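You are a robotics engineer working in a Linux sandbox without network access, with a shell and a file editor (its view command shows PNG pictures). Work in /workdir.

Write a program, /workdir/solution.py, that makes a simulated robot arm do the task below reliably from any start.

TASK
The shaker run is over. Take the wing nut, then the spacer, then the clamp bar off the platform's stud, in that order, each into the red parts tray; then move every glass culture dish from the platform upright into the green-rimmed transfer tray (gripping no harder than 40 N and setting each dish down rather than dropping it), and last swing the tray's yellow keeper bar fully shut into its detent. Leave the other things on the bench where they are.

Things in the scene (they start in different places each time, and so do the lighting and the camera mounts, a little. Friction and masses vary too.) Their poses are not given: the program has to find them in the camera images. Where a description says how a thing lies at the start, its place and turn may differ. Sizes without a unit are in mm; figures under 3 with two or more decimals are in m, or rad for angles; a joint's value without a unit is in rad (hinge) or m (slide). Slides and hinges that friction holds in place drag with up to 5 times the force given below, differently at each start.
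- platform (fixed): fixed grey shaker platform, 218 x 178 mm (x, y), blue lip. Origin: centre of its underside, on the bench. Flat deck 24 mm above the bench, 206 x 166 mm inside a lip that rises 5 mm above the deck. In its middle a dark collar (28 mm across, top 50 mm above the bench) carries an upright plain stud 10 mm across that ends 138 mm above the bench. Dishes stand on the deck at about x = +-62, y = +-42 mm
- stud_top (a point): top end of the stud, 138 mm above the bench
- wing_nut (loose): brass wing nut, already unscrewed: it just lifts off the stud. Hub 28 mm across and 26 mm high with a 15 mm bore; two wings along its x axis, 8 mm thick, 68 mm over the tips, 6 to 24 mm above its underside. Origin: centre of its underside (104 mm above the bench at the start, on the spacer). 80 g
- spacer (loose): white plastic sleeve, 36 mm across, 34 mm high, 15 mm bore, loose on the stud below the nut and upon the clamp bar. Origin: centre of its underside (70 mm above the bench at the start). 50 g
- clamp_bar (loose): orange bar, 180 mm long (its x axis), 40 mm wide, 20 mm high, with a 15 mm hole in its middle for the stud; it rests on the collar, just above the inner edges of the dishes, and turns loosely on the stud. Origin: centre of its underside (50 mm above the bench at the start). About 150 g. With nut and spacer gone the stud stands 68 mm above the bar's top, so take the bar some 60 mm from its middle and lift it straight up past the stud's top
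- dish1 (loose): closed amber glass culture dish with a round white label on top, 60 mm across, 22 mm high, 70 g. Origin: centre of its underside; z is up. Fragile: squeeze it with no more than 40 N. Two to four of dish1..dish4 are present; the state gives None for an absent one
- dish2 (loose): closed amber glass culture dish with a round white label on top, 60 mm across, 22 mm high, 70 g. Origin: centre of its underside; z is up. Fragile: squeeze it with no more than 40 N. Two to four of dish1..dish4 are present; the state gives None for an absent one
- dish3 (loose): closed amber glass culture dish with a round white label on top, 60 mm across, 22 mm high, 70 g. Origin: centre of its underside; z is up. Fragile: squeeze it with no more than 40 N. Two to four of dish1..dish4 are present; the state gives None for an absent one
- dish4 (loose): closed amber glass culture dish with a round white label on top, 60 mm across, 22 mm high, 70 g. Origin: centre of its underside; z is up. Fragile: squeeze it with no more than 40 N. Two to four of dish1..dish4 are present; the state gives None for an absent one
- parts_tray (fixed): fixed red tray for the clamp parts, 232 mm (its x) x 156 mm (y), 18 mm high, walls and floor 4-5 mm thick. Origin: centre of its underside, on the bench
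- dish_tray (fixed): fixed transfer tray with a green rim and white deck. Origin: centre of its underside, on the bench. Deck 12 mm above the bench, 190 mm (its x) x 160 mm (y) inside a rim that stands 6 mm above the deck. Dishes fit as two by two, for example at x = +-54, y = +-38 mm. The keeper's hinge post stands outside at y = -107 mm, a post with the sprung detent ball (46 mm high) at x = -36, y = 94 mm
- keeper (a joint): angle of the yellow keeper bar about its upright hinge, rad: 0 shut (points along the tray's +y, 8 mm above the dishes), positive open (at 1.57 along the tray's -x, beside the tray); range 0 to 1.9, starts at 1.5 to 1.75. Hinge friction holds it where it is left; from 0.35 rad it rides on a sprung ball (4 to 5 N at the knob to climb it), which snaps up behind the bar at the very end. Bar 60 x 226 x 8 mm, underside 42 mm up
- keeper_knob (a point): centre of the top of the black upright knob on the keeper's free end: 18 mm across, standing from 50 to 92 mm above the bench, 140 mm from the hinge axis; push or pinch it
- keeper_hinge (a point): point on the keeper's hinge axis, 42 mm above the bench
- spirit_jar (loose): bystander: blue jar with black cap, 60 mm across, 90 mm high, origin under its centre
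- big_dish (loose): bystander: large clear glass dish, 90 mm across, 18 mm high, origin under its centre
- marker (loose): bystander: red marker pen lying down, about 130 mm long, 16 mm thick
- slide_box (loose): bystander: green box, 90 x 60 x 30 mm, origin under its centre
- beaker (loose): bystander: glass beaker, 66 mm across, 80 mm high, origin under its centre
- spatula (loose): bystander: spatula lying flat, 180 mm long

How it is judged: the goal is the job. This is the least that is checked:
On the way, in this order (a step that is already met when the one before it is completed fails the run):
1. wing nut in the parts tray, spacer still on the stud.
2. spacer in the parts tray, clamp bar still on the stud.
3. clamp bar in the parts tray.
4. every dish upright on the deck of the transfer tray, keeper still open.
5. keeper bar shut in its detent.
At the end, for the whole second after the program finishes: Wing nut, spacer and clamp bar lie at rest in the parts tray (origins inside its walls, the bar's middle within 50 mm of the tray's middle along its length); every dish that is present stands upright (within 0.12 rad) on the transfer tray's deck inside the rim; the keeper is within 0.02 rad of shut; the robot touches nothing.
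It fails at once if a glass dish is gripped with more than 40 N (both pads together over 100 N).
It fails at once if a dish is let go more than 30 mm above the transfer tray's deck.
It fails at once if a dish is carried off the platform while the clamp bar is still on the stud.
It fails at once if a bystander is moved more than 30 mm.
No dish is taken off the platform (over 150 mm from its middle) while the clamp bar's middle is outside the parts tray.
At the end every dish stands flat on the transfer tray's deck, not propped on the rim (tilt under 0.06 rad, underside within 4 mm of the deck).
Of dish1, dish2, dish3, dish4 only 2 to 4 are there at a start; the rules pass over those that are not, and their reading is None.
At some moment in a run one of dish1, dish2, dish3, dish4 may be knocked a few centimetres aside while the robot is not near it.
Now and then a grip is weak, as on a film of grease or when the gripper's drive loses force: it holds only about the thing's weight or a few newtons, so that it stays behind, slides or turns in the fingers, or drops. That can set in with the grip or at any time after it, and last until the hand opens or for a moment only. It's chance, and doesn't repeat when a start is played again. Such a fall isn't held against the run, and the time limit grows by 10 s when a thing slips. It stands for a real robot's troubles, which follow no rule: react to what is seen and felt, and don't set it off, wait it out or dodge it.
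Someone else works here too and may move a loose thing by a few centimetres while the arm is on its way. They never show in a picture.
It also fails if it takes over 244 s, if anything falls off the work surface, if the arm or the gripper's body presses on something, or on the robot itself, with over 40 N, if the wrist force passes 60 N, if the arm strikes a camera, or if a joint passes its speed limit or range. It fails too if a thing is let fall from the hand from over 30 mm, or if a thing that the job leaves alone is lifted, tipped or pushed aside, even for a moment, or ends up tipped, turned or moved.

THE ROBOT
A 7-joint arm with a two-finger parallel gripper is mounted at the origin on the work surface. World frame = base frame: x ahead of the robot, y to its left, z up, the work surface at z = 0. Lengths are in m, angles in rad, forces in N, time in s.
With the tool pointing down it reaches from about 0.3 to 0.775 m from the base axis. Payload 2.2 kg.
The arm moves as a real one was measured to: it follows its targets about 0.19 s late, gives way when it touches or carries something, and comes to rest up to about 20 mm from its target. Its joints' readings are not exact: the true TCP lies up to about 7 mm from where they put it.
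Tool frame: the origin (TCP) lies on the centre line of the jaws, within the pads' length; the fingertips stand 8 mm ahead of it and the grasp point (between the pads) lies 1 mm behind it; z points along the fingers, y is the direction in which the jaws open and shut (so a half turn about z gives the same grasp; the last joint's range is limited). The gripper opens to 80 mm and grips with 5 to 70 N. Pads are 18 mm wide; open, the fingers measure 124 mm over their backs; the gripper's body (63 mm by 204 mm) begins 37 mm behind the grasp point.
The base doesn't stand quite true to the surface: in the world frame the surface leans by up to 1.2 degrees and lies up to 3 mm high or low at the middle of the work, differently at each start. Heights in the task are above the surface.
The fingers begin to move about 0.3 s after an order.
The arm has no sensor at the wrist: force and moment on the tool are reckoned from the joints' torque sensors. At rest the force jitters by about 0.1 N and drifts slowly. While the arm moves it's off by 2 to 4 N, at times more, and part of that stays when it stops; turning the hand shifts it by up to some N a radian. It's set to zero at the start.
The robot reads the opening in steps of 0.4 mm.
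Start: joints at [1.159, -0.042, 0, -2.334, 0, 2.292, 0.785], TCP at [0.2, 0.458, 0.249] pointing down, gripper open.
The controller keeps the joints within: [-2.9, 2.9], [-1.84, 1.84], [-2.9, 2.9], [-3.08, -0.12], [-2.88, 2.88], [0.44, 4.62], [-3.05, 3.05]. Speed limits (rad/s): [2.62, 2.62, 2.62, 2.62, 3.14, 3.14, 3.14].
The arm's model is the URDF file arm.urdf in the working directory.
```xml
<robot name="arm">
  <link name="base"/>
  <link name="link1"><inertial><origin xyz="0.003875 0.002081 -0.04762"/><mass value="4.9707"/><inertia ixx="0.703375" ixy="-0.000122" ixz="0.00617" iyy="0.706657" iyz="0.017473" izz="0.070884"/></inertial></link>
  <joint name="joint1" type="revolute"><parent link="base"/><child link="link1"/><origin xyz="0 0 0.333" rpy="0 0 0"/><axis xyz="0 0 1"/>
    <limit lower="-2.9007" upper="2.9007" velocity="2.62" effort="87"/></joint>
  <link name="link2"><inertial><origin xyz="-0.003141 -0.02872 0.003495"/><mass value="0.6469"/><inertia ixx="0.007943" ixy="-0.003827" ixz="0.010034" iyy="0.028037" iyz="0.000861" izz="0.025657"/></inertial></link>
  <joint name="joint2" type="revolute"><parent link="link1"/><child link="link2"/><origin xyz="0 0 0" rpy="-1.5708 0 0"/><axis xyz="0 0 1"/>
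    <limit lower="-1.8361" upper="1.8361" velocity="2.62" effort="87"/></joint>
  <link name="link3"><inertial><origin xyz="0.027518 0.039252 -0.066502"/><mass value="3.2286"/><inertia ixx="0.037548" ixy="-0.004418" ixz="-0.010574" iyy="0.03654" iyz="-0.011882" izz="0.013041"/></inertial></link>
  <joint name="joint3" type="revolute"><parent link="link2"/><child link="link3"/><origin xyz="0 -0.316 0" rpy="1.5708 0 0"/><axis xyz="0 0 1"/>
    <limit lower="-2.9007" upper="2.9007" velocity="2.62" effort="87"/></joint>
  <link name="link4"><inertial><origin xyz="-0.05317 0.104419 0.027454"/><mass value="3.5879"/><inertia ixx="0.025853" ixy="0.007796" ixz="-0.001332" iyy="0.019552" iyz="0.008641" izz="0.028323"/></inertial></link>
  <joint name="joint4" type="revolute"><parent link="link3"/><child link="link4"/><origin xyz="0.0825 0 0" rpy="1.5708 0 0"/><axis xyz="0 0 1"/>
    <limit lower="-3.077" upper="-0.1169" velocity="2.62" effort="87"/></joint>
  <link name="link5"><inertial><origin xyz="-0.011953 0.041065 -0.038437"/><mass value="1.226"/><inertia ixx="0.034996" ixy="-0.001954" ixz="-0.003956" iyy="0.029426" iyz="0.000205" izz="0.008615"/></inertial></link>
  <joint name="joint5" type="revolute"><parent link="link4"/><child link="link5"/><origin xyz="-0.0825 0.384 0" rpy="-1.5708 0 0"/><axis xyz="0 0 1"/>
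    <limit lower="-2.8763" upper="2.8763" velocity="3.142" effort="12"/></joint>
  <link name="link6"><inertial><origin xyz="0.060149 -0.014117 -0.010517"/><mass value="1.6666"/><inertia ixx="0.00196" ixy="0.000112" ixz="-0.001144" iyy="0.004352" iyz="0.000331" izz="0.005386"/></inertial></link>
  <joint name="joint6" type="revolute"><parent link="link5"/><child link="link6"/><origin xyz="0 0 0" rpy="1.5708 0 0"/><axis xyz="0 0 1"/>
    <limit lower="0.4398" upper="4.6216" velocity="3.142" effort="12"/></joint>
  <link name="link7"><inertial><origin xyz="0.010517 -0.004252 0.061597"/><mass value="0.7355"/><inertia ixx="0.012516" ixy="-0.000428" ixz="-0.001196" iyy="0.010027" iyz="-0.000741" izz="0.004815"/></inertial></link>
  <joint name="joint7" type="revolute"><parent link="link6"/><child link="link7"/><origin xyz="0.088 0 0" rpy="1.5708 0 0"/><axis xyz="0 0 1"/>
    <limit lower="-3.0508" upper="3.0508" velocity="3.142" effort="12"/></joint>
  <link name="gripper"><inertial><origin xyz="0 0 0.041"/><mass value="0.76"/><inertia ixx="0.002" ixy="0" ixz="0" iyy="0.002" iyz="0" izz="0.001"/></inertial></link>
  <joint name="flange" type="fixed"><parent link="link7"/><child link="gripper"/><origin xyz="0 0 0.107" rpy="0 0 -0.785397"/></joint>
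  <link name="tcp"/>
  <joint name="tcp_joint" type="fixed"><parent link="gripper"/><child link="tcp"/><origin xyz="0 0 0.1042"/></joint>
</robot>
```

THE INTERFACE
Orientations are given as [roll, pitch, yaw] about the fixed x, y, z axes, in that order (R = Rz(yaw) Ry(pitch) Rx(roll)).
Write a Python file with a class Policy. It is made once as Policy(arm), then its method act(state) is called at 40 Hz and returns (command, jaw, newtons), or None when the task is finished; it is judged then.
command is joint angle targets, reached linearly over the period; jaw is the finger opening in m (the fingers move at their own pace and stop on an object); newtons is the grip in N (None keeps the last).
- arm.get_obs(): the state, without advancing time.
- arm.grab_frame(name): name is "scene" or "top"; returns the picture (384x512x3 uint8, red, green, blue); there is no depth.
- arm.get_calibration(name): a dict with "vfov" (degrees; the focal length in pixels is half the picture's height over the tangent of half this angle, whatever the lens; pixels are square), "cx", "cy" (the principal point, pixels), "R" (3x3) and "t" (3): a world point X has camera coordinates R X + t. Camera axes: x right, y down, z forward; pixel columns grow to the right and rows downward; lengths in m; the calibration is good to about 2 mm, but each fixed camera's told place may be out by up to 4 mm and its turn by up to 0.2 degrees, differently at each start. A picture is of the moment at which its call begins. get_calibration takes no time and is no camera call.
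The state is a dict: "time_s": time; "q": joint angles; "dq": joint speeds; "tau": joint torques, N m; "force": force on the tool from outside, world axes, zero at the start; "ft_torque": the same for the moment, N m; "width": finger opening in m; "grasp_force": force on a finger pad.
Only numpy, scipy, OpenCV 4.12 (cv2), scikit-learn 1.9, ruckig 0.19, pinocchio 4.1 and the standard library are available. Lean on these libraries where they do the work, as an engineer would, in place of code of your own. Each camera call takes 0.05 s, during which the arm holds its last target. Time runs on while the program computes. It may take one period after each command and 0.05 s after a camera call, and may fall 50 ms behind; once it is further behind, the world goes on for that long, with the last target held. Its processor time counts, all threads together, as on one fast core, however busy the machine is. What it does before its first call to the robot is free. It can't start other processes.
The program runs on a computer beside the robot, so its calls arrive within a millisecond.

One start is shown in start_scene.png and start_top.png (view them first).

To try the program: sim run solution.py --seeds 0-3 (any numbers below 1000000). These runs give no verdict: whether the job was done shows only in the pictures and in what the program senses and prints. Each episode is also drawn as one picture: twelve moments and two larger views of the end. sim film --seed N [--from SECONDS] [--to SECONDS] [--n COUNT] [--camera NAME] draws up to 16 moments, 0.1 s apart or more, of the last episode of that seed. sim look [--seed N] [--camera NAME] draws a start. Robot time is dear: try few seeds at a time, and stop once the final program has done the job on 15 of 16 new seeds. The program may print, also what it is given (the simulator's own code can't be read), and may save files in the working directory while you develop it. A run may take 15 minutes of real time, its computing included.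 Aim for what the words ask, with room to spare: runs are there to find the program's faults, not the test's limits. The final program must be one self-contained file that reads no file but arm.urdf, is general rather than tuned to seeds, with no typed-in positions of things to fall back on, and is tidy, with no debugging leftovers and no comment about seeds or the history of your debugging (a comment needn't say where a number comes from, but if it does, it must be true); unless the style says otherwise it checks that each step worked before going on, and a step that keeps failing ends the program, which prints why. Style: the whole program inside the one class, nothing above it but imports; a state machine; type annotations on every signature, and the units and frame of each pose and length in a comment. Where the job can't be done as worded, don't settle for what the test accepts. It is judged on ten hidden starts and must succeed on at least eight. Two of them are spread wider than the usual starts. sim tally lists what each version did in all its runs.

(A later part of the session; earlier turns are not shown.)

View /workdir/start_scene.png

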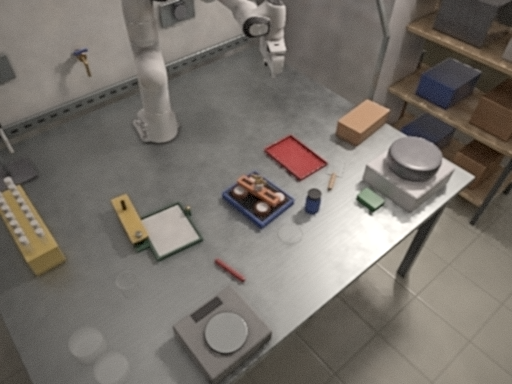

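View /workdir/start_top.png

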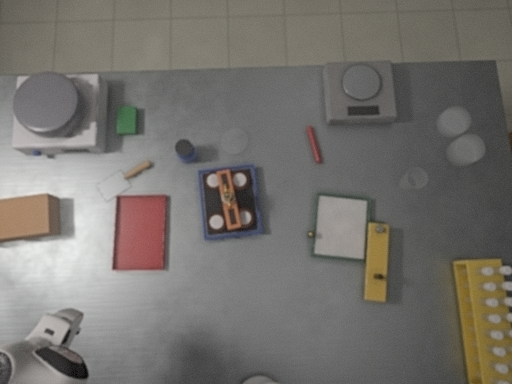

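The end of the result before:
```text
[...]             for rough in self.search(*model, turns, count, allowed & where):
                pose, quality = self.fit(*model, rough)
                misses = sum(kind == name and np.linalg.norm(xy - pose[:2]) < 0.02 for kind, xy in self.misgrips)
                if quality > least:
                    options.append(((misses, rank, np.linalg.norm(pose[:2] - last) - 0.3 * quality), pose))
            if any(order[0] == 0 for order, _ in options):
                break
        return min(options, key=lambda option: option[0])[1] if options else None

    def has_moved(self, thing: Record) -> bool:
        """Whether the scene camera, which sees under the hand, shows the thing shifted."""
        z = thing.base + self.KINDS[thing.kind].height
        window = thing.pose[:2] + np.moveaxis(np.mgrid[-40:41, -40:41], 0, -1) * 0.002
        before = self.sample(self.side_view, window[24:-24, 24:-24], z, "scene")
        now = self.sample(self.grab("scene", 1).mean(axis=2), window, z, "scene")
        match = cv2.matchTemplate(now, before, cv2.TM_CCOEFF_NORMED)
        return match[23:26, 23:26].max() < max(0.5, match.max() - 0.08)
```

```bash
cd /workdir; sed -n 288,620p solution.py
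```

```bash
cd /workdir; sed -n 620,920p solution.py; awk 'length>110{print FILENAME":"NR": "length}' solution.py
```

```text
        load = self.held
        hand, _ = self.plan_place(load)
        yield from self.travel(hand, keep_yaw=True)
        goal = self.to_arm(hand)
        newtons, force = self.newtons, 10.0 if load.kind == "bar" else 5.0
        early = yield from self.move(goal + [0, 0, 0.03, 0], speed=0.15, force=11.0)
        if early and load.kind == "bar":  # it has sagged and landed end first: let it turn level
            self.newtons = 12.0
        yield from self.press(goal - [0, 0, 0.006, 0], speed=0.035, force=force)

        # A load that has slid in the fingers touches down early. A part that does so at place
        # after place is hanging askew, and stands on the floor all the same.
        here = self.measured()
        gap = here[2] - goal[2]
        if gap > (0.016 if load.kind == "dish" else 0.026 if load.refusals < 2 else 0.06):
            load.refusals += 1
            self.blocked.append(hand)
            self.newtons = newtons
            raise RuntimeError(f"met something {gap * 1000:.0f} mm above the floor")
        centre = np.r_[self.from_own(here[[0, 1, 3]], (load.along, 0)), here[2:]]
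        self.last_at[load.kind] = centre[:2]
        if load.kind in ("spacer", "dish"):
            self.put_down = load.kind, centre[:3]
        if load.kind == "dish":
            self.lying_flat.append(self.to_bench(centre)[:2])
        self.held = None
        yield from self.release(min(load.width + self.LET_GO, self.OPEN))
        return "look"

    def swing(self) -> Steps:
        """Pinch the knob and lead it round the hinge, against the stop or wide open."""
        past_stop = -0.1 if self.tries["begun shutting the keeper"] == 1 else -0.2
        start, end = self.keeper_angle, past_stop if self.job == "shutting the keeper" else 1.65
        middle = self.to_arm(self.knob_hand((start + end) / 2))
        flip = np.r_[0, 0, 0, np.pi * np.round((self.neutral_yaw(middle) - middle[3]) / np.pi)]
        self.jaw = 0.06
        yield from self.travel(self.knob_hand(start) + flip, keep_yaw=True)
        yield from self.lower(self.knob_hand(start))
        width = yield from self.grip(40.0)
        if abs(width - 0.018) > 0.005:
            yield from self.release(0.06)
            raise RuntimeError(f"pinched {width * 1000:.0f} mm, which is not the knob")

        yield from self.move(self.to_arm(self.knob_hand(start) + flip))
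        bias = self.bias.copy()
        yield from self.follow(self.arc(start, end, flip))
        self.bias = bias
        self.rebase(self.measured())
        yield from self.hold(0.2, soft=True)
        yield from self.release(0.05)
        return "look"

    def arc(self, start: float, end: float, flip: np.ndarray) -> Iterator[np.ndarray]:
        """Hands (arm frame) that lead the knob between two keeper angles, slowly at the end.
        Their distance from the hinge yields to the one that the knob forces on the hand."""
        near = end + np.clip(start - end, -0.3, 0.3)
        angles = np.r_[self.profile([start], [near], [0.6], [2.0]),
                       self.profile([near], [end], [0.25], [2.0]), np.full((20, 1), end)]
        hinge, reach = self.keeper_pose(0.0, 0.0)[:2], self.KNOB_ARM
        for angle in angles[:, 0]:
            reach += 0.08 * (np.linalg.norm(self.to_bench(self.measured())[:2] - hinge) - reach)
            yield self.to_arm(np.insert(self.keeper_pose(angle, reach), 2, self.KNOB_HEIGHT) + flip)

    def say(self, text: str) -> None:
        print(f"[{self.state['time_s']:5.1f} s] {text}")

    # ------------------------------------------------------------------ skills

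    def stand_clear(self) -> Steps:
        """Draw the hand back towards the base, out of the top camera's view of the work."""
        bearings = np.linspace(-0.9, 1.1, 21)
        spots = 0.3 * np.c_[np.cos(bearings), np.sin(bearings)]
        knob = self.knob_hand(self.keeper_angle)
        sights = np.array([p[:2] for p in (self.platform, self.parts_tray, self.dish_tray, knob)])
        room = np.linalg.norm(spots[:, None] - sights, axis=2).min(axis=1)
        way = np.linalg.norm(spots - self.reference[:2], axis=1)
        best = np.argmax(np.minimum(room, 0.25) - 0.1 * way)
        if self.unseen:  # the arm itself may hide what is missing
            best = np.argmax(way)
        yield from self.travel(np.r_[spots[best], self.TRAVEL, bearings[best]], precise=False)

    def travel(self, hand: np.ndarray, keep_yaw: bool = False, precise: bool = True) -> Steps:
        """Go up, then across to above `hand`. A load is kept low, in case it falls."""
        start = self.to_bench(self.reference)
        yaw = hand[3] if keep_yaw else self.nearest_turn(hand)[3]
        way = self.line(start, np.r_[hand[:2], start[2], yaw], 0.22 if self.held else 0.38)
        if self.held:
            way = self.low_route(np.pad(way, ((12, 12), (0, 0)), mode="edge"))
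        else:
            way[:, 2] = max(self.TRAVEL, start[2])
        yield from self.rise(way[0, 2])
        way[:, 2] += np.linspace(self.to_bench(self.reference)[2] - way[0, 2], 0, len(way))
        if (yield from self.follow(self.to_arm(point) for point in way)):
            raise RuntimeError("bumped into something on the way")
        yield from self.settle() if precise else self.hold(0.2)

    def low_route(self, way: np.ndarray) -> np.ndarray:
        """The straight `way` (hands, one per period), bent round what is tall near its start and
        given the lowest smooth heights that take hand and load clear."""
        load, relief = self.held, self.relief()
        span = way[-1, :2] - way[0, :2]
        share = np.linalg.norm(way[:, :2] - way[0, :2], axis=1) / max(np.linalg.norm(span), 1e-6)
        bend = np.outer(share * (1 - share) ** 4, [-span[1], span[0], 0, 0])
        amounts = np.array([0.0] if load.kind == "bar" else [0.0, -0.6, 0.6, -1.2, 1.2, -1.8, 1.8])
        routes = way + amounts[:, None, None] * bend
        hands = routes.reshape(-1, 4)
        heights = np.full(len(hands), 0.165 + load.rise)
        # The bar stays high, since it may sag in the fingers.
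        for underside in (0.152,) if load.kind == "bar" else (0.152, 0.125, 0.105, 0.085, 0.06):
            z = underside + load.rise
            heights[self.clearance(relief, hands, z - 0.01, load.width, load) > 0.015] = z
        heights = ndimage.maximum_filter1d(heights.reshape(len(routes), -1), 29, mode="nearest")
        for _ in range(2):
            heights = ndimage.uniform_filter1d(heights, 15, mode="nearest")
        routes[..., 2] = heights
        reach = np.linalg.norm(routes[..., :2], axis=2)
        beyond = np.maximum(reach - 0.74, 0.3 - reach).clip(min=0).max(axis=1)
        return routes[np.argmin(heights.mean(axis=1) + 0.003 * np.abs(amounts) + beyond)]

    def rise(self, height: float, speed: float = 0.2) -> Steps:
        """Go straight up to `height` (bench frame); a load that catches is put back."""
        start, here = self.reference.copy(), self.to_bench(self.reference)
        if here[2] > height - 0.002:
            return
        if (yield from self.move(self.to_arm(np.r_[here[:2], height, here[3]]), speed=speed)):
            if self.held:
                yield from self.move(start, speed=0.05)
                self.held = None
                yield from self.release(min(self.state["width"] + self.LET_GO, self.OPEN))
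            raise RuntimeError("caught on something while lifting")

    def lower(self, hand: np.ndarray, slack: float = 0.005) -> Steps:
        """Go down onto `hand`; a touch more than `slack` above it is a failure."""
        goal = self.nearest_turn(self.to_arm(hand))
        near = goal + [0, 0, 0.035, 0]
        touched = False
        if self.reference[2] > near[2] + 0.02:
            touched = yield from self.move(near, speed=0.16, force=12.0)
        if not touched:
            touched = yield from self.move(goal, speed=0.05, force=8.0)
        if not touched:
            yield from self.settle()
        gap = self.measured()[2] - goal[2]
        if gap > slack:
            self.blocked.append(hand)
            raise RuntimeError(f"the fingers met something {gap * 1000:.0f} mm too high")

    def press(self, goal: np.ndarray, speed: float, force: float) -> Steps:
        """Go down towards a hand in the arm frame; True once two touches in a row agree."""
        last = np.inf
        while (yield from self.move(goal, speed, force)):
            if last - self.reference[2] < 0.001:
                return True
            last = self.reference[2]
        return False

    def feel(self, xy: np.ndarray, yaw: float, high: float, low: float) -> Steps:
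        """Touch a surface between heights `high` and `low` at `xy` (bench frame) with shut
        fingers, and return the hand in the arm frame."""
        above = np.r_[xy, high + self.TIP, yaw]
        yield from self.rise(self.TRAVEL)
        self.jaw, self.newtons = 0.0, 20.0
        yield from self.travel(above)
        above = self.nearest_turn(self.to_arm(above))
        if (yield from self.move(above, speed=0.16, force=12.0)):
            raise RuntimeError("the fingers met something too high")
        if not (yield from self.press(above - [0, 0, high - low, 0], speed=0.025, force=6.0)):
            raise RuntimeError("felt nothing where a surface should be")
        return self.measured()

    def feel_top(self, thing: Record) -> Steps:
        """Measure the height of a thing that leans on something, and correct its pose."""
        height = self.KINDS[thing.kind].height
        top = thing.base + height
        relief = self.relief(without=thing)
        hands = np.array([np.r_[thing.pose[:2], 0, yaw] for yaw in np.arange(12) * np.pi / 12])
        yaw = hands[np.argmax(self.clearance(relief, hands, top, 0.0)), 3]
        touched = yield from self.feel(thing.pose[:2], yaw, top + 0.03, height - 0.015)
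        felt = self.to_bench(touched)[2] - self.TIP
        thing.pose[:2] = self.along_ray(thing.pose[:2], top, felt)
        thing.base, thing.level = felt - height, True
        yield from self.rise(self.TRAVEL)

    def grip(self, newtons: float) -> Steps:
        """Shut the fingers, letting the arm centre on what they meet; return the opening."""
        self.jaw, self.newtons = 0.0, newtons
        yield from self.fingers_at_rest()
        yield from self.hold(0.2, soft=True)
        self.rebase(self.measured())
        return self.state["width"]

    def release(self, opening: float) -> Steps:
        self.jaw = opening
        yield from self.fingers_at_rest()
        self.rebase(self.measured())

    def fingers_at_rest(self) -> Steps:
        yield from self.hold(0.4, soft=True)
        widths: deque[float] = deque(maxlen=5)
        for _ in range(60):
            widths.append(self.state["width"])
            if len(widths) == 5 and np.ptp(widths) < 0.0006:
                return
            yield self.command(soft=True)

    # ------------------------------------------------------------------ motion

    def profile(self, start: Any, goal: Any, speed: list[float], accel: list[float]) -> np.ndarray:
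        """Jerk-limited straight move from rest to rest, one row per control period."""
        request = ruckig.InputParameter(len(start))
        request.current_position, request.target_position = list(start), list(goal)
        request.max_velocity, request.max_acceleration = speed, accel
        request.max_jerk = [8 * a for a in accel]
        request.synchronization = ruckig.Synchronization.Phase
        path = ruckig.Trajectory(len(start))
        ruckig.Ruckig(len(start)).calculate(request, path)
        times = np.arange(1, path.duration / self.PERIOD + 1.001) * self.PERIOD
        return np.array([path.at_time(min(t, path.duration))[0] for t in times])

    def line(self, start: np.ndarray, goal: np.ndarray, speed: float) -> np.ndarray:
        """Hands along a straight line at up to `speed` (m/s), one per control period."""
        span = np.abs(goal - start)[:3] + 1e-6
        per_axis = speed * span.max() / np.linalg.norm(span)
        return self.profile(start, goal, [per_axis] * 3 + [1.25], [1.0] * 3 + [4.0])

    def move(self, goal: np.ndarray, speed: float = 0.2, force: float = np.inf) -> Steps:
        """Move straight to a hand in the arm frame; True if a touch stopped it (see `follow`)."""
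        return (yield from self.follow(self.line(self.reference, goal, speed), force))

    def follow(self, path: Iterable[np.ndarray], down_force: float = np.inf) -> Steps:
        """Follow hands in the arm frame; True if a touch stopped it first.

        A touch is `down_force` pressed downwards, or 25 N in any direction. The force reading
        wanders, so it is compared with its value at the start.
        """
        zero, bias = self.state["force"].copy(), self.bias.copy()
        for hand in path:
            self.reference = np.array(hand)
            yield self.command()
            if self.held:
                self.last_at[self.held.kind] = self.reference[:2]
            if self.held and self.state["width"] < 0.004:
                self.held = None
                yield from self.brake()
                self.jaw = self.OPEN
                raise RuntimeError("it slipped out of the fingers")
            change = self.state["force"] - zero
            if np.linalg.norm(change) > 25.0 or change[2] > down_force:
                self.bias = bias
                self.rebase(self.measured())
                yield from self.hold(0.1, soft=True)
                return True
        return False

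    def brake(self) -> Steps:
        """Bring the reference smoothly to rest."""
        step = self.hand_at(self.trail[-1]) - self.hand_at(self.trail[-2])
        for share in np.linspace(1, 0, 10):
            self.reference = self.reference + share * step
            yield self.command()

    def settle(self) -> Steps:
        """Wait, briefly, until the arm and the empty fingers have caught up with their orders."""
        for _ in range(45):
            yield self.command()
            error = np.linalg.norm((self.measured() - self.reference)[:3])
            fingers = self.held or abs(self.state["width"] - self.jaw) < 0.002
            if fingers and error < 0.0012 and np.abs(self.state["dq"]).max() < 0.04:
                return

    def hold(self, seconds: float, soft: bool = False) -> Steps:
        for _ in range(round(seconds / self.PERIOD)):
            yield self.command(soft)

    def rebase(self, hand: np.ndarray) -> None:
        """Put the reference at rest on a hand in the arm frame."""
        self.reference = hand.copy()
        self.trail.extend([self.joints_for(hand)] * self.trail.maxlen)

    def command(self, soft: bool = False) -> tuple[np.ndarray, float, float]:
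        """One period's order. Feed-forward and feedback make up for the servo's lag and
        friction; `soft` leaves them out so that the arm gives way."""
        q = self.joints_for(self.reference)
        self.trail.append(q)
        if soft:
            return self.limited(q + self.bias)
        speed = (q - self.trail[-2]) / self.PERIOD
        accel = (q - 2 * self.trail[-2] + self.trail[-3]) / self.PERIOD ** 2
        error = self.trail[0] - self.state["q"]
        self.bias = np.clip(self.bias + 2.5 * self.PERIOD * np.clip(error, -0.01, 0.01), -0.1, 0.1)
        jac = pin.computeFrameJacobian(self.model, self.data, q, self.flange, pin.LOCAL_WORLD_ALIGNED)
        stiffness = self.JOINT_STIFFNESS + jac.T @ self.FLANGE_STIFFNESS @ jac
        torque = ((self.JOINT_DAMPING + jac.T @ self.FLANGE_DAMPING @ jac) @ speed
                  + pin.crba(self.model, self.data, q) @ accel
                  + 0.8 * self.JOINT_FRICTION * np.tanh((speed + 6 * error) / 0.012))
        return self.limited(q + self.bias + 0.6 * error + np.linalg.solve(stiffness, torque))

    def limited(self, order: np.ndarray) -> tuple[np.ndarray, float, float]:
        """Keep joint targets within the joints' range and well below their speed limits."""
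        step = 0.7 * self.PERIOD * self.model.velocityLimit
        self.order = np.clip(np.clip(order, self.order - step, self.order + step),
                             self.model.lowerPositionLimit + 0.03, self.model.upperPositionLimit - 0.03)
        return self.order, self.jaw, self.newtons

    def joints_for(self, hand: np.ndarray) -> np.ndarray:
        """Inverse kinematics for a hand in the arm frame, with joint 3 kept at zero."""
        position, rotation = hand[:3] - [0, 0, 0.001], pin.rpy.rpyToMatrix(np.pi, 0, hand[3])
        q, free = self.trail[-1].copy(), [0, 1, 3, 4, 5, 6]
        q[2] = 0.0
        for _ in range(3):
            jac = pin.computeFrameJacobian(self.model, self.data, q, self.tcp, pin.LOCAL_WORLD_ALIGNED)
            tool = pin.updateFramePlacement(self.model, self.data, self.tcp)
            error = np.r_[position - tool.translation, pin.log3(rotation @ tool.rotation.T)]
            q[free] += np.linalg.solve(jac[:, free], error)
        return q

    def hand_at(self, q: np.ndarray) -> np.ndarray:
        """The hand in the arm frame; its yaw is unwrapped to follow the last joint."""
        pin.forwardKinematics(self.model, self.data, q)
        tool = pin.updateFramePlacement(self.model, self.data, self.tcp)
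        rough = q[0] + np.pi / 4 - q[6]
        yaw = np.arctan2(tool.rotation[1, 0], tool.rotation[0, 0])
        return np.r_[tool.translation + [0, 0, 0.001], rough + self.wrap(yaw - rough, 2 * np.pi)]

    def measured(self) -> np.ndarray:
        return self.hand_at(self.state["q"])

    def jaw_axis(self) -> np.ndarray:
        return np.array([-np.sin(self.reference[3]), np.cos(self.reference[3]), 0])

    def neutral_yaw(self, hand: np.ndarray) -> float:
        """The yaw that puts the last joint in the middle of its range."""
        return np.arctan2(hand[1], hand[0]) + np.pi / 4
```

```text
        return np.arctan2(hand[1], hand[0]) + np.pi / 4

    def nearest_turn(self, hand: np.ndarray) -> np.ndarray:
        """The same grasp, turned by half turns to be near the present yaw and within range."""
        yaws = hand[3] + np.pi * np.arange(-4, 5)
        yaws = yaws[np.abs(yaws - self.neutral_yaw(hand)) < self.YAW_RANGE]
        return np.r_[hand[:3], yaws[np.argmin(np.abs(yaws - self.reference[3]))]]

    # ------------------------------------------------------------------ frames

    @staticmethod
    def wrap(angle: Any, period: float) -> Any:
        return (angle + period / 2) % period - period / 2

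    @staticmethod
    def from_own(pose: np.ndarray, xy: Any) -> np.ndarray:
        """Points (..., 2) from the own frame of `pose` to the bench frame."""
        c, s = np.cos(pose[2]), np.sin(pose[2])
        return np.asarray(xy) @ np.array([[c, s], [-s, c]]) + pose[:2]

    @staticmethod
    def to_own(pose: np.ndarray, xy: Any) -> np.ndarray:
        """Points (..., 2) from the bench frame to the own frame of `pose`."""
        c, s = np.cos(pose[2]), np.sin(pose[2])
        return (xy - pose[:2]) @ np.array([[c, -s], [s, c]])

    @staticmethod
    def distance(shape: list[tuple], xy: np.ndarray) -> np.ndarray:
        """Signed distance of points (..., 2), own frame, from a shape's outline."""
        each = []
        for half_x, half_y, radius in shape:
            dx, dy = np.abs(xy[..., 0]) - half_x + radius, np.abs(xy[..., 1]) - half_y + radius
            each.append(np.hypot(np.maximum(dx, 0), np.maximum(dy, 0))
                        + np.minimum(np.maximum(dx, dy), 0) - radius)
        return np.min(each, axis=0)

    def skew_terms(self, point: np.ndarray) -> np.ndarray:
        """3 x 9 matrix that gives arm minus bench frame at a point from `self.skew`."""
        terms = np.kron(np.eye(3), [1.0, point[0] - 0.5, point[1]])
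        terms[0, 7] = terms[1, 8] = -point[2]  # what stands on a leaning bench leans with it
        return terms

    def to_arm(self, hand: np.ndarray) -> np.ndarray:
        return hand + np.r_[self.skew_terms(hand) @ self.skew, 0]

    def to_bench(self, hand: np.ndarray) -> np.ndarray:
        return hand - np.r_[self.skew_terms(hand) @ self.skew, 0]

    def learn(self, point: np.ndarray, touched: np.ndarray, direction: np.ndarray,
              noise: float = 0.0006) -> None:
        """Kalman update: along `direction`, `point` (bench frame) is at `touched` (arm frame)."""
        row = direction @ self.skew_terms(point)
        gain = self.skew_cov @ row / (row @ self.skew_cov @ row + noise ** 2)
        self.skew += gain * (direction @ (touched[:3] - point) - row @ self.skew)
        self.skew_cov -= np.outer(gain, row @ self.skew_cov)

    def learn_from_placing(self) -> None:
        """Compare where the last round thing was put down with where it is seen, unless the
        two are so far apart that it must have slipped or been moved."""
        if self.put_down is None:
            return
        (kind, touched), self.put_down = self.put_down, None
        for thing in self.all_of(kind):
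            seen = np.r_[thing.pose[:2], thing.base + self.KINDS[kind].grasp]
            terms = self.skew_terms(seen)[:2]
            miss = (touched - seen)[:2] - terms @ self.skew
            spread = terms @ self.skew_cov @ terms.T + 0.002 ** 2 * np.eye(2)
            if miss @ np.linalg.solve(spread, miss) < 10 and np.linalg.norm(miss) < 0.014:
                for axis in np.eye(3)[:2]:
                    self.learn(seen, touched, axis, noise=0.002)

    def keeper_pose(self, angle: float, reach: float) -> np.ndarray:
        """Pose of the point `reach` from the hinge on the keeper, yaw along the keeper."""
        yaw = self.dish_tray[2] + np.pi / 2 + angle
        hinge = self.from_own(self.dish_tray, self.HINGE)
        return np.r_[hinge + reach * np.array([np.cos(yaw), np.sin(yaw)]), yaw]

    def knob_hand(self, angle: float) -> np.ndarray:
        """The hand on the knob, with its pads facing along the swing."""
        return np.insert(self.keeper_pose(angle, self.KNOB_ARM), 2, self.KNOB_HEIGHT)

    # ------------------------------------------------------------------ planning

    def all_of(self, kind: str) -> list[Record]:
        return [thing for thing in self.things if thing.kind == kind]

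    def is_home(self, thing: Record) -> bool:
        """Whether a thing lies flat and well inside the tray that it belongs in."""
        if thing.kind == "dish":
            tray, floor, points, limits = self.dish_tray, self.TRAY_DECK, (0, 0), (0.062, 0.047)
        elif thing.kind == "bar":
            corners = [(x, y) for x in (-0.09, 0.09) for y in (-0.02, 0.02)]
            tray, floor, points, limits = self.parts_tray, self.PARTS_FLOOR, corners, (0.114, 0.076)
        else:
            tray, floor, points, limits = self.parts_tray, self.PARTS_FLOOR, (0, 0), (0.092, 0.055)
        inside = np.all(np.abs(self.to_own(tray, self.from_own(thing.pose, points))) < limits)
        return bool(inside and thing.level and thing.base < floor + 0.004)

    def nominal_load(self, name: str, along: float = 0.0) -> Record:
        kind = self.KINDS[name]
        return Record(kind=name, width=kind.width, along=along, rise=kind.grasp, refusals=0)

    def choose_part(self, part: Record) -> Record:
        """`part`, or first a small part that has fallen where the bar has to go."""
        if part.kind != "bar" or self.tries["tidying"] >= 2:
            return part
        if self.plan_place(self.nominal_load("bar", self.BAR_GRIP), without=part)[1] > 0:
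            return part
        self.tries["tidying"] += 1
        return min(self.all_of("nut") + self.all_of("spacer"),
                   key=lambda thing: abs(self.to_own(self.parts_tray, thing.pose[:2])[1]))

    def choose_dish(self, waiting: list[Record]) -> Record:
        """The dish that is easiest to grip, or first one that blocks the tray's free places."""
        slots = self.from_own(self.dish_tray, self.SLOTS["dish"])
        on_tray = [dish for dish in self.all_of("dish")
                   if np.linalg.norm(dish.pose[:2] - self.dish_tray[:2]) < 0.11]
        astray = [dish for dish in on_tray if not self.is_home(dish)]
        if on_tray and not astray and self.plan_place(self.nominal_load("dish"))[1] < 0.005:
            return max(on_tray, key=lambda d: np.linalg.norm(slots - d.pose[:2], axis=1).min())
        return max(astray or waiting, key=lambda dish: self.plan_grasp(dish)[2])

    def relief(self, without: Record | None = None) -> np.ndarray:
        """Height above the bench of the fixtures and things, on GRID."""
        heights = np.zeros(self.GRID.shape[:2], np.float32)

        def paint(pose: np.ndarray, shape: list[tuple], top: float, hollow: bool = False) -> None:
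            near = np.abs(self.GRID - pose[:2]) < np.hypot(*shape[0][:2]) + self.CELL
            box = np.ix_(near[:, 0, 0], near[0, :, 1])
            inside = self.distance(shape, self.to_own(pose, self.GRID[box])) < 0
            heights[box] = np.where(inside & (hollow | (heights[box] < top)), top, heights[box])

        for pose, outer, wall, inner, floor in (
                (self.platform, (0.109, 0.089, 0), 0.029, (0.103, 0.083, 0), self.PLATFORM_DECK),
                (self.parts_tray, (0.116, 0.078, 0), 0.018, (0.111, 0.073, 0), self.PARTS_FLOOR),
                (self.dish_tray, (0.102, 0.087, 0), 0.018, (0.095, 0.08, 0), self.TRAY_DECK)):
            paint(pose, [outer], wall)
            paint(pose, [inner], floor, hollow=True)
        paint(self.platform, [(0.014,) * 3], 0.05)
        paint(self.platform, [(0.006,) * 3], self.STUD_TOP)
        paint(np.r_[self.from_own(self.dish_tray, (-0.036, 0.094)), 0], [(0.01,) * 3], 0.046)
        paint(self.keeper_pose(self.keeper_angle, self.KEEPER_MIDDLE), [(0.113, 0.03, 0)], 0.05)
        paint(self.keeper_pose(self.keeper_angle, 0.0), [(0.012,) * 3], 0.06)
        paint(self.keeper_pose(self.keeper_angle, self.KNOB_ARM), [(0.01,) * 3], 0.092)
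        if self.jar is not None:
            paint(self.jar, [(0.042,) * 3], 0.092)  # with a margin, as it must not be touched
        for thing in self.things:
            if thing is not without:
                kind = self.KINDS[thing.kind]
                paint(thing.pose, kind.shape, thing.base + kind.height)
        return heights

    def clearance(self, relief: np.ndarray, hands: np.ndarray, z: float, opening: float,
                  load: Record | None = None) -> np.ndarray:
        """Sideways room, m, that each of `hands` has at height `z`; negative for a collision."""
        def patch(x: tuple[float, float], y: tuple[float, float]) -> np.ndarray:
            axes = [np.linspace(a, b, int(abs(b - a) / 0.009) + 2) for a, b in (x, y)]
            return np.stack(np.meshgrid(*axes), axis=-1).reshape(-1, 2)

        # Each solid: points in the hand's own frame, and the height that passes beneath it.
        tip, finger = (patch((-0.01, 0.01), (opening / 2, opening / 2 + thick)) for thick in (0.016, 0.022))
        solids = [(np.r_[tip, -tip], z - self.TIP - 0.001), (np.r_[finger, -finger], z + 0.006),
                  (patch((-0.0315, 0.0315), (-0.102, 0.102)), z + self.PALM - 0.006)]
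        if load:
            half_x, half_y, radius = self.KINDS[load.kind].shape[0]
            turns = np.linspace(0, 2 * np.pi, 24, endpoint=False)
            ring = max(half_y, load.width / 2) * np.c_[np.cos(turns), np.sin(turns)]
            body = np.r_[ring, ring / 2] if radius else np.r_[ring, patch((-half_x, half_x), (-half_y, half_y))]
            solids.append((body + [load.along, 0], z - load.rise + 0.002))
        room = np.full(len(hands), np.inf)
        turn = np.exp(1j * hands[:, 3:])
        for points, height in solids:
            free = (relief <= height).astype(np.uint8)
            outside, inside = (cv2.distanceTransform(m, cv2.DIST_L2, 5) for m in (free, 1 - free))
            field = np.where(free, outside - 0.5, 0.5 - inside) * self.CELL
            spots = (hands[:, :2] - self.GRID[0, 0]) @ [[1], [1j]] + turn * (points @ [1, 1j])
            cells = [spots.real / self.CELL, spots.imag / self.CELL]
            room = np.minimum(room, ndimage.map_coordinates(field, cells, order=1, mode="nearest").min(axis=1))
        return room

    def distrust(self, hands: np.ndarray) -> np.ndarray:
        """A penalty, m, for each of `hands` that resembles one that was blocked."""
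        penalty = np.zeros(len(hands))
        for hand in self.blocked:
            apart = np.hypot(np.linalg.norm(hands[:, :2] - hand[:2], axis=1) / 0.012,
                             self.wrap(hands[:, 3] - hand[3], np.pi) / 0.4)
            penalty += 0.008 * np.maximum(1 - apart, 0)
        return penalty

    def plan_grasp(self, thing: Record) -> tuple[np.ndarray, float, float]:
        """The hand and opening with the most room round a thing, and their score (m)."""
        kind = self.KINDS[thing.kind]
        # Choices as (shift along the pads, turn from the thing's yaw, penalty).
        if thing.kind == "bar":
            shifts = (-self.BAR_GRIP, self.BAR_GRIP) if thing.on_stud else (0.0, -0.025, 0.025, -0.05, 0.05)
            choices = [(shift, 0.0, 0.08 * abs(shift)) for shift in shifts]
        else:
            turns = np.linspace(-0.5, 0.5, 11) if thing.kind == "nut" else np.arange(36) * np.pi / 36
            shifts = (0.0,) if thing.on_stud else (0.0, -0.004, 0.004)
            choices = [(shift, turn, abs(shift) * 1.2 + 0.008 * abs(turn) * (thing.kind == "nut"))
                       for shift in shifts for turn in turns]
        shift, turn, penalty = np.array(choices).T
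        yaw = thing.pose[2] + turn
        hands = np.c_[thing.pose[0] + shift * np.cos(yaw), thing.pose[1] + shift * np.sin(yaw), 0 * yaw, yaw]
        penalty += 0.0005 * np.abs(self.wrap(yaw - self.reference[3], np.pi))
        penalty += np.maximum(np.hypot(hands[:, 0], hands[:, 1]) - 0.75, 0) + self.distrust(hands)
        relief = self.relief(without=thing)
        best = (hands[0], self.OPEN, -np.inf)
        for lift in (0.0,) if thing.on_stud else (0.0, 0.005, kind.height - kind.grasp + 0.003):
            for spare in (0.036, 0.02, 0.012):
                z, opening = thing.base + kind.grasp + lift, min(kind.width + spare, self.OPEN)
                if thing.on_stud and thing.kind != "bar":
                    z = max(z, self.STUD_TOP - self.PALM)  # the body stays above the stud
                room = np.minimum(self.clearance(relief, hands, z, opening), (opening - kind.width) / 2 + 0.003)
                score = room - penalty - 0.8 * lift
                index = np.argmax(score)
                if score[index] > best[2]:
                    best = (hands[index] + [0, 0, z, 0], opening, score[index])
        return best

    def plan_place(self, load: Record, without: Record | None = None) -> tuple[np.ndarray, float]:
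        """The hand that sets a load down in its tray near a preferred place, and its room (m)."""
        slots = np.array(self.SLOTS[load.kind])
        if load.kind == "dish":
            tray, floor, cells = self.dish_tray, self.TRAY_DECK, (19, 14)
            turns = np.pi / 2 + np.array([0, -0.4, 0.4, -0.8, 0.8, np.pi / 2])
            if load.refusals >= 2:  # it must sit badly in the fingers: back, for a new grip
                tray, floor = self.platform, self.PLATFORM_DECK
        elif load.kind == "bar":
            tray, floor, cells, turns = self.parts_tray, self.PARTS_FLOOR, (2, 15), np.zeros(1)
        else:
            tray, floor, cells = self.parts_tray, self.PARTS_FLOOR, (27, 15)
            turns = np.array([0.0, np.pi / 2])
            # The small parts share one long side of the tray and leave the other to the bar.
            side = sum(self.to_own(tray, thing.pose[:2])[1] for thing in self.things
                       if thing.kind in self.PARTS and self.is_home(thing))
            slots = slots[slots[:, 1] * side >= 0]
        yaws = [self.nearest_turn(np.r_[tray[:2], 0, tray[2] + turn])[3] for turn in turns]
        if load.kind == "bar":  # held off its middle, so a half turn gives another hand
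            yaws += [yaw for yaw in (yaws[0] - np.pi, yaws[0] + np.pi)
                     if abs(yaw - self.neutral_yaw(tray)) < self.YAW_RANGE - 0.1]

        # Places 3 mm apart near the preferred ones and 6 mm apart elsewhere, in the tray's frame.
        index = np.mgrid[-cells[0]:cells[0] + 1, -cells[1]:cells[1] + 1].reshape(2, -1).T
        astray = np.linalg.norm(0.003 * index[:, None] - slots, axis=2)
        astray = (astray + 0.004 * (slots[:, 1] < 0)).min(axis=1)  # +y first: away from the keeper
        keep = (astray < 0.018) | np.all(index % 2 == 0, axis=1)
        places, astray = self.from_own(tray, 0.003 * index[keep]), astray[keep]

        z = floor + load.rise
        hands = np.concatenate([np.c_[places - load.along * np.array([np.cos(yaw), np.sin(yaw)]),
                                      np.tile([z, yaw], (len(places), 1))] for yaw in yaws])
        room = self.clearance(self.relief(without), hands, z, load.width + self.LET_GO, load)
        reach = np.linalg.norm(hands[:, :2], axis=1)
        score = (np.minimum(room, 0.009) - 0.15 * np.tile(astray, len(yaws))
                 - 0.002 * np.abs(hands[:, 3] - yaws[0]).clip(max=1.0)
                 - 0.004 * reach - np.maximum(reach - 0.75, 0) - self.distrust(hands))
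        best = np.argmax(score)
        return hands[best], room[best]

    # ------------------------------------------------------------------ vision

    def sample(self, image: np.ndarray, xy: np.ndarray, z: float, camera: str = "top") -> np.ndarray:
        """Values of a one-channel image at points (..., 2) at height `z`, bench frame."""
        cal = self.cameras[camera]
        points = xy @ cal["R"][:, :2].T + (z * cal["R"][:, 2] + cal["t"])
        scale = image.shape[0] / 2 / np.tan(np.radians(cal["vfov"]) / 2) / points[..., 2]
        pixels = [points[..., 1] * scale + cal["cy"], points[..., 0] * scale + cal["cx"]]
        return ndimage.map_coordinates(image, pixels, order=1, mode="nearest")

    def along_ray(self, xy: np.ndarray, z: float, new_z: float) -> np.ndarray:
        """Where a point that the top camera saw, taken to be at height `z`, is at `new_z`."""
        eye = -self.cameras["top"]["R"].T @ self.cameras["top"]["t"]
        return eye[:2] + (xy - eye[:2]) * (eye[2] - new_z) / (eye[2] - z)

    def grab(self, camera: str, count: int) -> np.ndarray:
        return np.mean([self.arm.grab_frame(camera) for _ in range(count)], axis=0, dtype=np.float32)

    def take_pictures(self) -> None:
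        """Turn the top view into colour maps, with the bench's colour taken as grey."""
        channels = cv2.split(self.grab("top", 3))
        self.side_view = self.grab("scene", 1).mean(axis=2)
        r, g, b = (c / np.median(self.sample(c, self.GRID[20:-40:4, ::4], 0.0)) for c in channels)
        grey = (r + g + b) / 3
        colours = {"red": (r - g - 2 * np.abs(g - b)) / 0.4, "orange": np.minimum(r - g, 2.5 * (g - b)) / 0.6,
                   "brass": (g - b - 0.6 * np.abs(r - g)) / 0.15, "yellow": (g - b) / 0.5,
                   "blue": (b - r) / 0.3}
        self.view = {name: np.clip(colour, 0, 1) for name, colour in colours.items()}
        self.view["light"] = np.log(grey + 0.15)
        self.view["white"] = np.log(np.minimum(g, b) + 0.15)
        self.view["change"] = sum(np.abs(self.view[name] - (self.first_view or self.view)[name])
                                  for name in ("light", "yellow"))
        self.view["dark"] = -np.minimum(grey, 0.7) - 0.3 * self.view["blue"]

    def stencil(self, shape: list[tuple], xy: np.ndarray, bands: tuple[float, float]) -> np.ndarray:
        """Weights that take the mean just inside an outline minus the mean just outside it."""
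        distance = self.distance(shape, xy)
        inside, outside = (distance < 0) & (distance > -bands[0]), (distance >= 0) & (distance < bands[1])
        return inside / inside.sum() - outside / outside.sum()

    def search(self, image: np.ndarray, shape: list[tuple], z: float, bands: tuple[float, float],
solution.py:787: 112
solution.py:797: 111
solution.py:833: 112
solution.py:950: 112
solution.py:999: 114
solution.py:1055: 111
solution.py:1135: 113
```

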